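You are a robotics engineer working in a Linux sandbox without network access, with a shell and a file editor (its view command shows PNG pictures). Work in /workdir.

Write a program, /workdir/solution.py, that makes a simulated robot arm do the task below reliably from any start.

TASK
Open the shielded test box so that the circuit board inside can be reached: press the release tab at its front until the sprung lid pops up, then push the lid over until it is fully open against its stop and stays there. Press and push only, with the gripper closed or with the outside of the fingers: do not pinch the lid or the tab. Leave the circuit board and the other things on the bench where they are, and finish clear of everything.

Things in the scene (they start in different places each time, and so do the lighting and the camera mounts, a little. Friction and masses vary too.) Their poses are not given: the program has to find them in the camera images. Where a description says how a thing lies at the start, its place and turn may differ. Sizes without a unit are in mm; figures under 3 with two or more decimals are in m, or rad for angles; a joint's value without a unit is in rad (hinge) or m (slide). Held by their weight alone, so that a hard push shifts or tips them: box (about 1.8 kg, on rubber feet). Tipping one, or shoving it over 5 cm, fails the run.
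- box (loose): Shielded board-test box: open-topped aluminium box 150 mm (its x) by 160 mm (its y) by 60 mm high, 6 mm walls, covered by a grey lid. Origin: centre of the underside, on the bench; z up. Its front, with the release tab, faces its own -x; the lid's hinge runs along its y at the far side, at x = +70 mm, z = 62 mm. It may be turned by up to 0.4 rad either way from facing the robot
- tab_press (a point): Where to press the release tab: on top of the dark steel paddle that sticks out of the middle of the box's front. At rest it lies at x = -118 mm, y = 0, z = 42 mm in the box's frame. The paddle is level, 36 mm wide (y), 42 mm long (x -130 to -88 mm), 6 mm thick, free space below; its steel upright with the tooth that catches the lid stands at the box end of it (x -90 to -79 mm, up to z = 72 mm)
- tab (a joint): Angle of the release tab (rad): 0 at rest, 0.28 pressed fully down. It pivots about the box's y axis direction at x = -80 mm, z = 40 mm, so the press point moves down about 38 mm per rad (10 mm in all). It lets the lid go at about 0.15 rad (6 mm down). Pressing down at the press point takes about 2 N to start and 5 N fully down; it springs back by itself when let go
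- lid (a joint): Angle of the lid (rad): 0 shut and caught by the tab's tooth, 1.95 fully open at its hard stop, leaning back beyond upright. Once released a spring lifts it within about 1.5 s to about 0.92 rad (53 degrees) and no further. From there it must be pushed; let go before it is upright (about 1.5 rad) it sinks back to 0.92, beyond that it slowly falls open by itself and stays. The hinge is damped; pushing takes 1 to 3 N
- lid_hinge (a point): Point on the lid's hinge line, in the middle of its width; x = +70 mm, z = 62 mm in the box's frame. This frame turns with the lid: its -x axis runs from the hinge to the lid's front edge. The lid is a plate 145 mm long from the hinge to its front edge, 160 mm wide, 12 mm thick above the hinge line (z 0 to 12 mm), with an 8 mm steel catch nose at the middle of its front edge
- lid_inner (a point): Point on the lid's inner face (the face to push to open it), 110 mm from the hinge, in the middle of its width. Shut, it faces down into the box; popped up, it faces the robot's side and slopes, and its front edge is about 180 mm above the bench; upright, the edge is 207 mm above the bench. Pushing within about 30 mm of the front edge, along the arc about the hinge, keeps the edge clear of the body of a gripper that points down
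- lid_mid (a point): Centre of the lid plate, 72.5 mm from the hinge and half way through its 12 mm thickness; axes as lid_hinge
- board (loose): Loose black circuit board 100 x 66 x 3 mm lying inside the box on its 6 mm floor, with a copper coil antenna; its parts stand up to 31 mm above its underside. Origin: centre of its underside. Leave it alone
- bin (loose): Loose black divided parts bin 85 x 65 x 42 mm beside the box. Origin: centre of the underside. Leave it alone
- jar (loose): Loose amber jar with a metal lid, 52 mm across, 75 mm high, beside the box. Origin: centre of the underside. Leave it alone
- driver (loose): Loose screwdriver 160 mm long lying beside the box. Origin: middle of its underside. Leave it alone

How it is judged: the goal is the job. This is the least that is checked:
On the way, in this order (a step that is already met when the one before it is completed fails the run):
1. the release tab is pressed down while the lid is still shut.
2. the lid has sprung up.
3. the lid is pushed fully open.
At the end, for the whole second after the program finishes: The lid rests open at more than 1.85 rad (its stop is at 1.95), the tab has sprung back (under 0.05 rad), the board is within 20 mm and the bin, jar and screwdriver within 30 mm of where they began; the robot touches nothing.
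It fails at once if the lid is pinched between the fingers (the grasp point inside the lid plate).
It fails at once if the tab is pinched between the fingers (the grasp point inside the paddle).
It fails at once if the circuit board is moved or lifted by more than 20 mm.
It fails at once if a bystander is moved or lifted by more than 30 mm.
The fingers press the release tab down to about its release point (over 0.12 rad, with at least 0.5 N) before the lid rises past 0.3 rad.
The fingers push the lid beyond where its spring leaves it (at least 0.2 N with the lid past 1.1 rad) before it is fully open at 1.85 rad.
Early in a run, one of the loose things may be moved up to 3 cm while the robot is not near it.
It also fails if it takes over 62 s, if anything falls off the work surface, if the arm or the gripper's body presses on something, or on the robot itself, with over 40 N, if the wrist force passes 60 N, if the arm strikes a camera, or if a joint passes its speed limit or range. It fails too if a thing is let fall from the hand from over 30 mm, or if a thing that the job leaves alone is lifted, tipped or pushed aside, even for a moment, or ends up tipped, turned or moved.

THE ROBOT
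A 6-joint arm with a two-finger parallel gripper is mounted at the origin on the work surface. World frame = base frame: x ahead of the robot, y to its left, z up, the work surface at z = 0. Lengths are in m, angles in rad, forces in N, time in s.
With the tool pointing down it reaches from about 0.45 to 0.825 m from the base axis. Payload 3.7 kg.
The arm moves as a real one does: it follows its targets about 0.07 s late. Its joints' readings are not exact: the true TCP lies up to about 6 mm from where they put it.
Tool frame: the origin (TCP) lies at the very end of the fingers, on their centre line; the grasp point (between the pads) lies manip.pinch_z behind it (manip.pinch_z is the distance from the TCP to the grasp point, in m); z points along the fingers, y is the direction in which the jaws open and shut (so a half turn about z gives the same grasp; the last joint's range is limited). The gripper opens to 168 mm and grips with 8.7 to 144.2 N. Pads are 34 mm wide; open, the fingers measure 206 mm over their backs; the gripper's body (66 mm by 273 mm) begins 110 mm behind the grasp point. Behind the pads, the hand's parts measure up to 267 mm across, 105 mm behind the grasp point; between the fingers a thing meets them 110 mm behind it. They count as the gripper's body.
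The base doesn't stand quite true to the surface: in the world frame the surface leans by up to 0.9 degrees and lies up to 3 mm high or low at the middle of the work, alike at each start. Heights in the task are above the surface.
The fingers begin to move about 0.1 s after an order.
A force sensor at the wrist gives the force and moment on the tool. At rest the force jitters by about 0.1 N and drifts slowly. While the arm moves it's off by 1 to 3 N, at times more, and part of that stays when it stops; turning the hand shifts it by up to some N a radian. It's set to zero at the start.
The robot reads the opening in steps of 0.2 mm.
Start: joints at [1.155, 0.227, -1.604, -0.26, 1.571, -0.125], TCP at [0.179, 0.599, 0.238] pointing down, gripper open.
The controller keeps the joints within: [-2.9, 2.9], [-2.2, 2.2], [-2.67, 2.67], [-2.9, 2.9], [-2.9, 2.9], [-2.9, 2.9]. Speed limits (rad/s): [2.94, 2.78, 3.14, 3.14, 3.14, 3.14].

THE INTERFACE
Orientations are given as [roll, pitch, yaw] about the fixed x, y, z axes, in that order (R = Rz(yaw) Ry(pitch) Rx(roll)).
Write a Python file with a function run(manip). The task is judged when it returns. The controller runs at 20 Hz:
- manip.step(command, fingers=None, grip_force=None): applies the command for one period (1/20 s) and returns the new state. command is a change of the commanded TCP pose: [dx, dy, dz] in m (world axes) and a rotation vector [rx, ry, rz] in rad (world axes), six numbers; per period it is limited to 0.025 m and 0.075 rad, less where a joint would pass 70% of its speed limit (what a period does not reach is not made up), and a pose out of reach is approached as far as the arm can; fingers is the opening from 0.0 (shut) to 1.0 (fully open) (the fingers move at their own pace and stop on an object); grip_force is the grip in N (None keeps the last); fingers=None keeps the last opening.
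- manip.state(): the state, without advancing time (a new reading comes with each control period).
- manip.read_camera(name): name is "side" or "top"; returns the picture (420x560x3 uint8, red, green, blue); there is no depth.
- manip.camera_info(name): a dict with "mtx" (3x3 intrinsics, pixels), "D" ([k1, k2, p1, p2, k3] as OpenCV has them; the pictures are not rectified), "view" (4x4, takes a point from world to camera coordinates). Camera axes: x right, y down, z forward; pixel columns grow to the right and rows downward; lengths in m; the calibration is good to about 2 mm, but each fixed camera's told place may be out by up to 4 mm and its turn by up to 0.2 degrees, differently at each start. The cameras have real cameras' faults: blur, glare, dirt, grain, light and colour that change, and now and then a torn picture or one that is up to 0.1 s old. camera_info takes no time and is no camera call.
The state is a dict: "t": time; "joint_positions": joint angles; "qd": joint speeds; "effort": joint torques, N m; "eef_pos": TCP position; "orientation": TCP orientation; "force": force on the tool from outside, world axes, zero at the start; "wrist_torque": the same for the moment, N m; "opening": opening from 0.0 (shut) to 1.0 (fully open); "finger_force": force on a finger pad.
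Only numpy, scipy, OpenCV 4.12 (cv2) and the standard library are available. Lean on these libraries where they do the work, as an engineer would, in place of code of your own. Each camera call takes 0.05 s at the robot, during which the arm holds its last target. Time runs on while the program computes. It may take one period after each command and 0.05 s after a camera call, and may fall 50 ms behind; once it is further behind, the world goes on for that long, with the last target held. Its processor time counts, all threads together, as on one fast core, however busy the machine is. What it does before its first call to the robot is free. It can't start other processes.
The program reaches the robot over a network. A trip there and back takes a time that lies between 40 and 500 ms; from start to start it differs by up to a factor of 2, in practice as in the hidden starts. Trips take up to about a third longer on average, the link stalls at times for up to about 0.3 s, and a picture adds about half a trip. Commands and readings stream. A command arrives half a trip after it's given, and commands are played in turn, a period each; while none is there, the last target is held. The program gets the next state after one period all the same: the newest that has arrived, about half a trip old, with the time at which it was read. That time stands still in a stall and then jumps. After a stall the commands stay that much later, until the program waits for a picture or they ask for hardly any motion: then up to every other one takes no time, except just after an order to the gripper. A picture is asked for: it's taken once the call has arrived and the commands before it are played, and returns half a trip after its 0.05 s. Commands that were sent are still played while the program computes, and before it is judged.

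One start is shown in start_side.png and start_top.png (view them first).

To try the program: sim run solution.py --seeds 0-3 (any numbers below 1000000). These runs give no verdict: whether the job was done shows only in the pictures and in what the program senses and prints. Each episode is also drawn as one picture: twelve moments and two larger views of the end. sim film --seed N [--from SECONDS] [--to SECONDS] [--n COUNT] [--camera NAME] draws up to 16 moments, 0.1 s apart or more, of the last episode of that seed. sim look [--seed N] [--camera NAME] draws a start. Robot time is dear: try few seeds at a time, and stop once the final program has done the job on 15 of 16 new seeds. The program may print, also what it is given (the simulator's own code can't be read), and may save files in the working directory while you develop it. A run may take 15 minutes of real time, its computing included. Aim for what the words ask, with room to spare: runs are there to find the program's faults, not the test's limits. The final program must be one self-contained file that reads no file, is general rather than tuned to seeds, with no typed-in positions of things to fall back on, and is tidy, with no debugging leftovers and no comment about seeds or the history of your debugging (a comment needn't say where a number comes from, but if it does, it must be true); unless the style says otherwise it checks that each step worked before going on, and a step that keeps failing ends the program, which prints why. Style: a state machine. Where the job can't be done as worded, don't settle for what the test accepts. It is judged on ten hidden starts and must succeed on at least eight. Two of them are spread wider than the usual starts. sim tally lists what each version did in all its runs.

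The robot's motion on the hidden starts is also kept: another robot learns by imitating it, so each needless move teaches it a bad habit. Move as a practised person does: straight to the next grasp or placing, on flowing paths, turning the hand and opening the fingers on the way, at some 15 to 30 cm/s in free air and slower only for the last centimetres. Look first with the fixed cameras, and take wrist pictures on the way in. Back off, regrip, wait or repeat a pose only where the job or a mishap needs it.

View /workdir/start_side.png

View /workdir/start_top.png

```bash
cd /workdir; ls -la; sim --help; sim run --help; sim look --help; sim film --help; python3 -V; nproc
```

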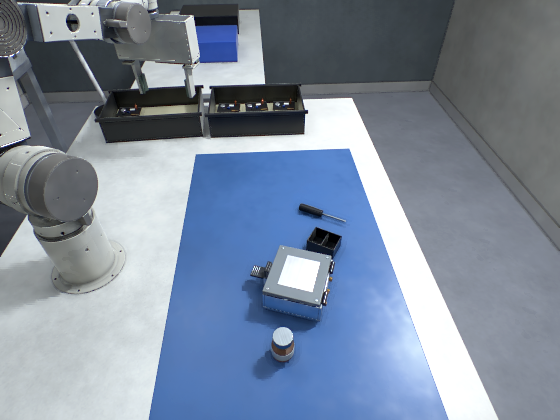

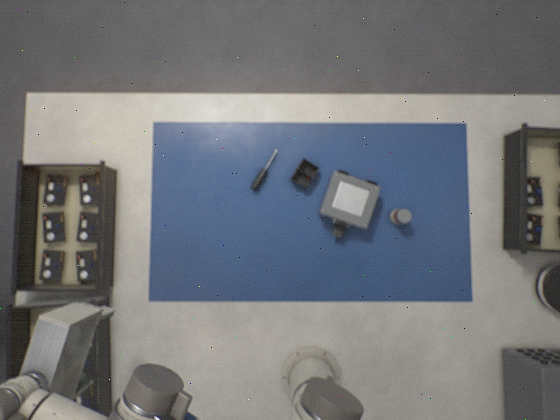

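```text
total 612
drwxr-xr-x  3 agent agent   4096 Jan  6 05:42 .
drwxr-xr-x 23 root  root    4096 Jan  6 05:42 ..
drwxr-xr-x  2 agent agent   4096 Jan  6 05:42 pics
-rw-r--r--  1 agent agent 240646 Jan  1  1970 start_side.png
-rw-r--r--  1 agent agent 369805 Jan  1  1970 start_top.png
usage: sim [-h] {run,look,film,tally} ...

positional arguments:
  {run,look,film,tally}

options:
  -h, --help            show this help message and exit
usage: sim run [-h] [--seeds SEEDS] [--film] program

positional arguments:
  program

options:
  -h, --help     show this help message and exit
  --seeds SEEDS
  --film
usage: sim look [-h] [--seed SEED] [--camera CAMERA]

options:
  -h, --help       show this help message and exit
  --seed SEED
  --camera CAMERA
usage: sim film [-h] [--seed SEED] [--from START] [--to STOP] [--n N]
                [--camera CAMERA]

options:
  -h, --help       show this help message and exit
  --seed SEED
  --from START
  --to STOP
  --n N
  --camera CAMERA
Python 3.13.15
4
```

```bash
cd /workdir; for s in 1 2; do sim look --seed $s; done; sim look --seed 3 --camera side; ls -la pics; sim tally
cat > cap.py <<'E'
import numpy as np, pickle, time, os
def run(m):
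    d={'s':m.state(),'pz':m.pinch_z}
    for c in('side','top'):
        d[c+'i']=m.camera_info(c)
        d[c]=[m.read_camera(c) for _ in range(3)]
        print(c,m.state()['t'])
    print(d['s'],d['pz'],d['sidei'],d['topi'],[a for a in dir(m) if a[0]!='_'])
    os.makedirs('data',exist_ok=True)
    n=len(os.listdir('data'))
    pickle.dump(d,open(f'data/c{n}_{os.getpid()}.pkl','wb'))
E
sim run cap.py --seeds 0-1; ls data
```

```text
picture: /workdir/pics/look_1.png
picture: /workdir/pics/look_2.png
picture: /workdir/pics/look_3.png
total 828
drwxr-xr-x 2 agent agent   4096 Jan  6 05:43 .
drwxr-xr-x 3 agent agent   4096 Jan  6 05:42 ..
-rw-r--r-- 1 agent agent 268779 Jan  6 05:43 look_1.png
-rw-r--r-- 1 agent agent 246907 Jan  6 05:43 look_2.png
-rw-r--r-- 1 agent agent 317056 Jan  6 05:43 look_3.png
no runs yet
seed 0: ran (2.29 s)
  peaks (forces smoothed over 0.04 s; joint_speed as a share of its limit): {'wrist_N': 0.03, 'joint_speed': 0.0}
  printed:
    side 0.45
    top 0.9583
    {'t': 0.0, 'joint_positions': array([ 1.15490016,  0.2266286 , -1.60423289, -0.25952148,  1.57080403,
           -0.12510558]), 'qd': array([ 0.00102509, -0.00057783, -0.00186438, -0.00040082, -0.00166954,
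            0.00023765]), 'effort': array([-1.40650281e-01, -4.94370927e+01,  3.71692788e+01, -8.84969681e+00,
           -2.23600667e-02,  5.22968753e-03]), 'eef_pos': array([0.17911627, 0.59862363, 0.23834708]), 'orientation': array([-3.14151717e+00,  5.38475021e-04,  1.28000576e+00]), 'force': array([0., 0., 0.]), 'wrist_torque': array([-6.35418095e-05, -8.94053560e-04,  5.40822296e-04]), 'finger_force': 0.0, 'opening': 1.0002559219140579} 0.0115 {'mtx': array([[374.180625,   0.      , 278.38    ],
           [  0.      , 374.180625, 209.3425  ],
           [  0.      ,   0.      ,   1.      ]]), 'D': array([0., 0., 0., 0., 0.]), 'view': array([[ 0.99766939, -0.0681271 ,  0.00380586, -0.5670481 ],
           [-0.04390254, -0.68361725, -0.72851906,  0.14469557],
           [ 0.05223365,  0.72665408, -0.68501496,  1.08457605],
           [ 0.        ,  0.        ,  0.        ,  1.        ]])} {'mtx': array([[358.79666667,   0.        , 279.5       ],
           [  0.        , 358.79666667, 209.5       ],
           [  0.        ,   0.        ,   1.        ]]), 'D': array([0., 0., 0., 0., 0.]), 'view': array([[-0.00590269, -0.99993817,  0.00942464,  0.09988702],
           [-0.99666618,  0.0051159 , -0.08142701,  0.5753999 ],
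           [ 0.08137375, -0.00987385, -0.99663475,  1.16573868],
           [ 0.        ,  0.        ,  0.        ,  1.        ]])} ['IKError', 'camera_info', 'pinch_z', 'read_camera', 'state', 'step']
seed 1: ran (1.98 s)
  peaks (forces smoothed over 0.04 s; joint_speed as a share of its limit): {'wrist_N': 0.03, 'joint_speed': 0.0}
  printed:
    side 0.325
    top 0.6667
    {'t': 0.0, 'joint_positions': array([ 1.15490272,  0.22663094, -1.60423645, -0.25952402,  1.57080475,
           -0.12509882]), 'qd': array([-0.00035272,  0.00039343, -0.00157051,  0.00034549,  0.00216448,
            0.00197613]), 'effort': array([-1.37781501e-01, -4.94544402e+01,  3.71758263e+01, -8.84773219e+00,
           -7.74140265e-03,  1.22574138e-02]), 'eef_pos': array([0.17911422, 0.59862346, 0.23834427]), 'orientation': array([-3.14151604e+00,  5.41721198e-04,  1.28000155e+00]), 'force': array([0., 0., 0.]), 'wrist_torque': array([0.01036259, 0.00690799, 0.00390474]), 'finger_force': 0.0, 'opening': 1.0002559219140579} 0.0115 {'mtx': array([[374.180625,   0.      , 278.38    ],
           [  0.      , 374.180625, 209.3425  ],
           [  0.      ,   0.      ,   1.      ]]), 'D': array([0., 0., 0., 0., 0.]), 'view': array([[ 0.99552043, -0.09153715, -0.02366504, -0.55751517],
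           [-0.08046066, -0.68879171, -0.72048044,  0.1731247 ],
           [ 0.04965044,  0.7191571 , -0.69307135,  1.08655254],
           [ 0.        ,  0.        ,  0.        ,  1.        ]])} {'mtx': array([[358.79666667,   0.        , 279.5       ],
           [  0.        , 358.79666667, 209.5       ],
           [  0.        ,   0.        ,   1.        ]]), 'D': array([0., 0., 0., 0., 0.]), 'view': array([[-0.02017355, -0.99977898,  0.00591828,  0.12048569],
           [-0.99565939,  0.01955177, -0.09099505,  0.5719029 ],
           [ 0.09085923, -0.00772829, -0.99583376,  1.18397403],
           [ 0.        ,  0.        ,  0.        ,  1.        ]])} ['IKError', 'camera_info', 'pinch_z', 'read_camera', 'state', 'step']
2 run
c0_1028.pkl
c1_1027.pkl
```

```bash
cd /workdir; ls pics; python3 -c "
import pickle,cv2,glob,numpy as np
R=[]
for f in sorted(glob.glob('data/*')):
    d=pickle.load(open(f,'rb'));r=[]
    for c in('side','top'):
        I=d[c+'i'];p=I['mtx']@(I['view']@[.65,0,0,1])[:3];u,v=(p[:2]/p[2]).astype(int)
        im=d[c][0][v-100:v+100,u-100:u+100,::-1];r.append(cv2.resize(im,None,fx=4,fy=4,interpolation=cv2.INTER_CUBIC))
    R.append(np.hstack(r))
cv2.imwrite('z.png',np.vstack(R))"
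```

View /workdir/z.png

View /workdir/pics/look_2.png

View /workdir/pics/look_3.png

```text
look_1.png
look_2.png
look_3.png
```

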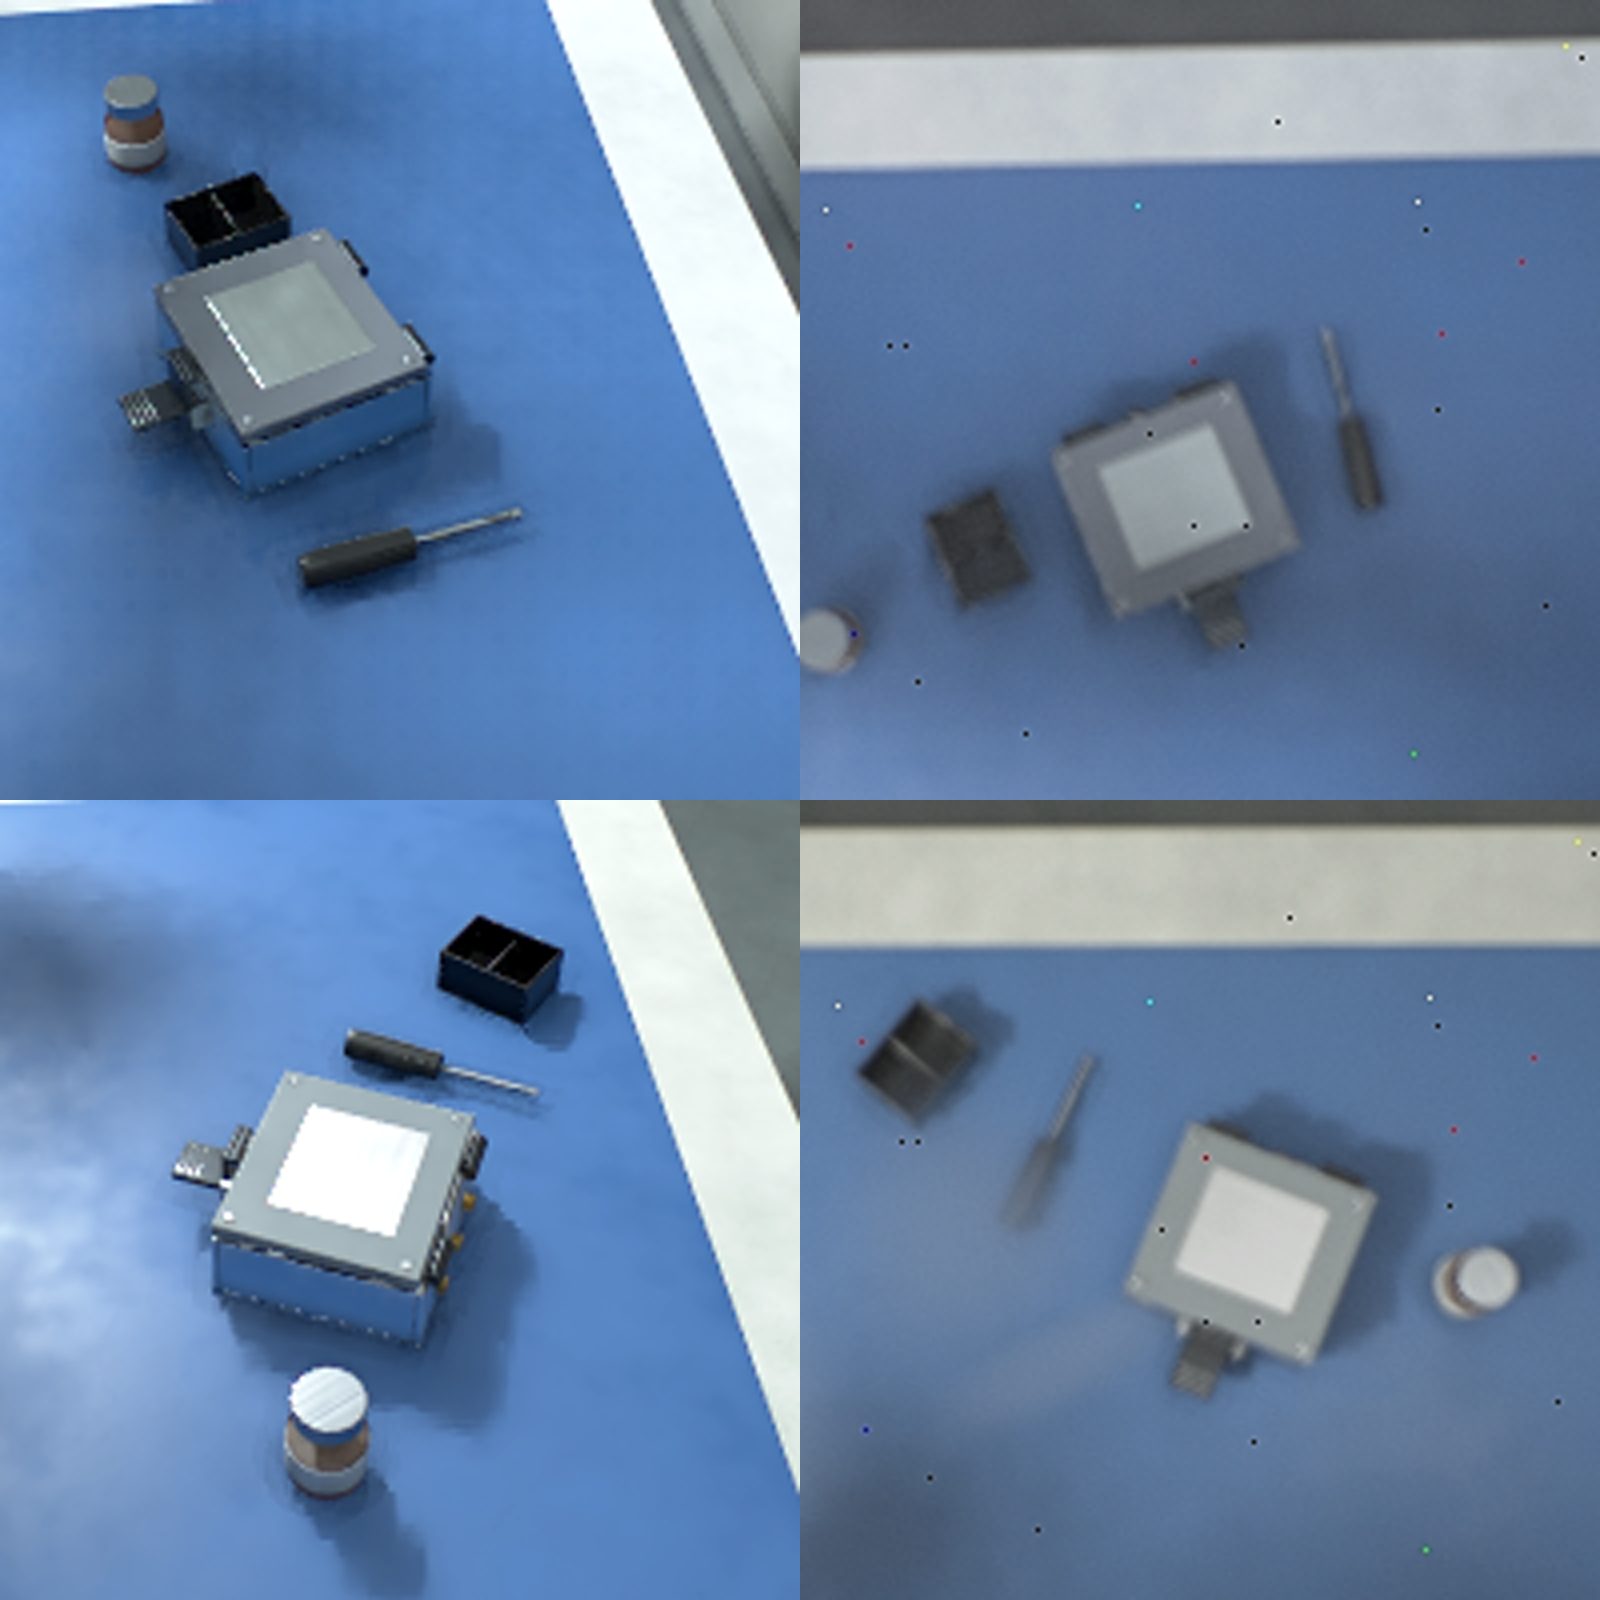

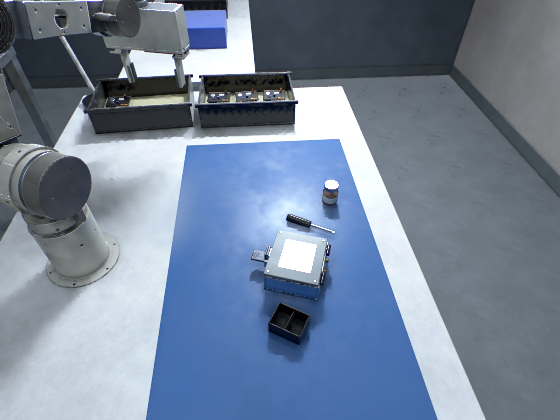

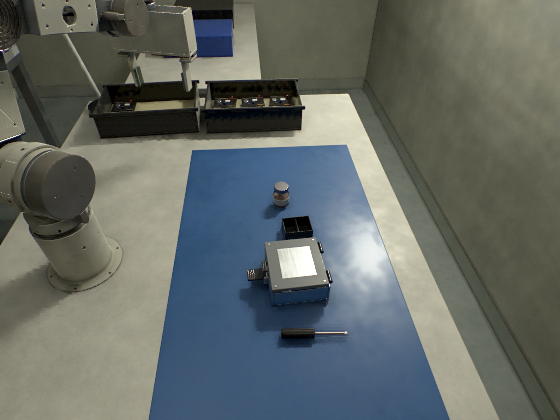

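```bash
cd /workdir; cat > cap.py <<'E'
import numpy as np, pickle, time, os
def run(m):
    d={}
    for c in('side','top'):
        d[c+'i']=m.camera_info(c)
        d[c]=[m.read_camera(c)]
    print(m.state()['t'])
    n=len(os.listdir('data'))
    pickle.dump(d,open(f'data/d{n:02d}_{os.getpid()}.pkl','wb'))
E
sim run cap.py --seeds 2-15 | grep -v peaks | tr '\n' ' '
cat > rect.py <<'E'
import pickle,cv2,glob,numpy as np
R=[]
for f in sorted(glob.glob('data/*')):
    d=pickle.load(open(f,'rb'));r=[]
    for c in('side','top'):
        I=d[c+'i'];X,Y=np.meshgrid(np.arange(.42,.82,.002),np.arange(.25,-.25,-.002))
        P=np.stack([X,Y,0*X+.074,0*X+1],-1)@I['view'][:3].T@I['mtx'].T
        r.append(cv2.remap(d[c][0][...,::-1].copy(),(P[...,0]/P[...,2]).astype('f'),(P[...,1]/P[...,2]).astype('f'),cv2.INTER_CUBIC))
    R.append(np.hstack(r))
cv2.imwrite('z.png',np.vstack([np.hstack(R[i:i+4]) for i in range(0,16,4)]))
for c in('side','top'): print(np.linalg.inv(d[c+'i']['view'])[:3,3])
E
python3 rect.py
```

View /workdir/z.png

```text
seed 2: ran (1.61 s)   printed:     0.275 seed 3: ran (1.61 s)   printed:     0.275 seed 4: ran (1.62 s)   printed:     0.2833 seed 5: ran (1.52 s)   printed:     0.2083 seed 6: ran (1.58 s)   printed:     0.2667 seed 7: ran (1.56 s)   printed:     0.2333 seed 8: ran (1.53 s)   printed:     0.2167 seed 9: ran (1.55 s)   printed:     0.2167 seed 10: ran (1.58 s)   printed:     0.25 seed 11: ran (1.63 s)   printed:     0.2833 seed 12: ran (1.57 s)   printed:     0.25 seed 13: ran (1.53 s)   printed:     0.2167 seed 14: ran (1.55 s)   printed:     0.225 seed 15: ran (1.58 s)   printed:     0.2583 14 run [ 0.51048142 -0.71714023  0.88013774]
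[0.4695751  0.12330303 1.23409433]
```

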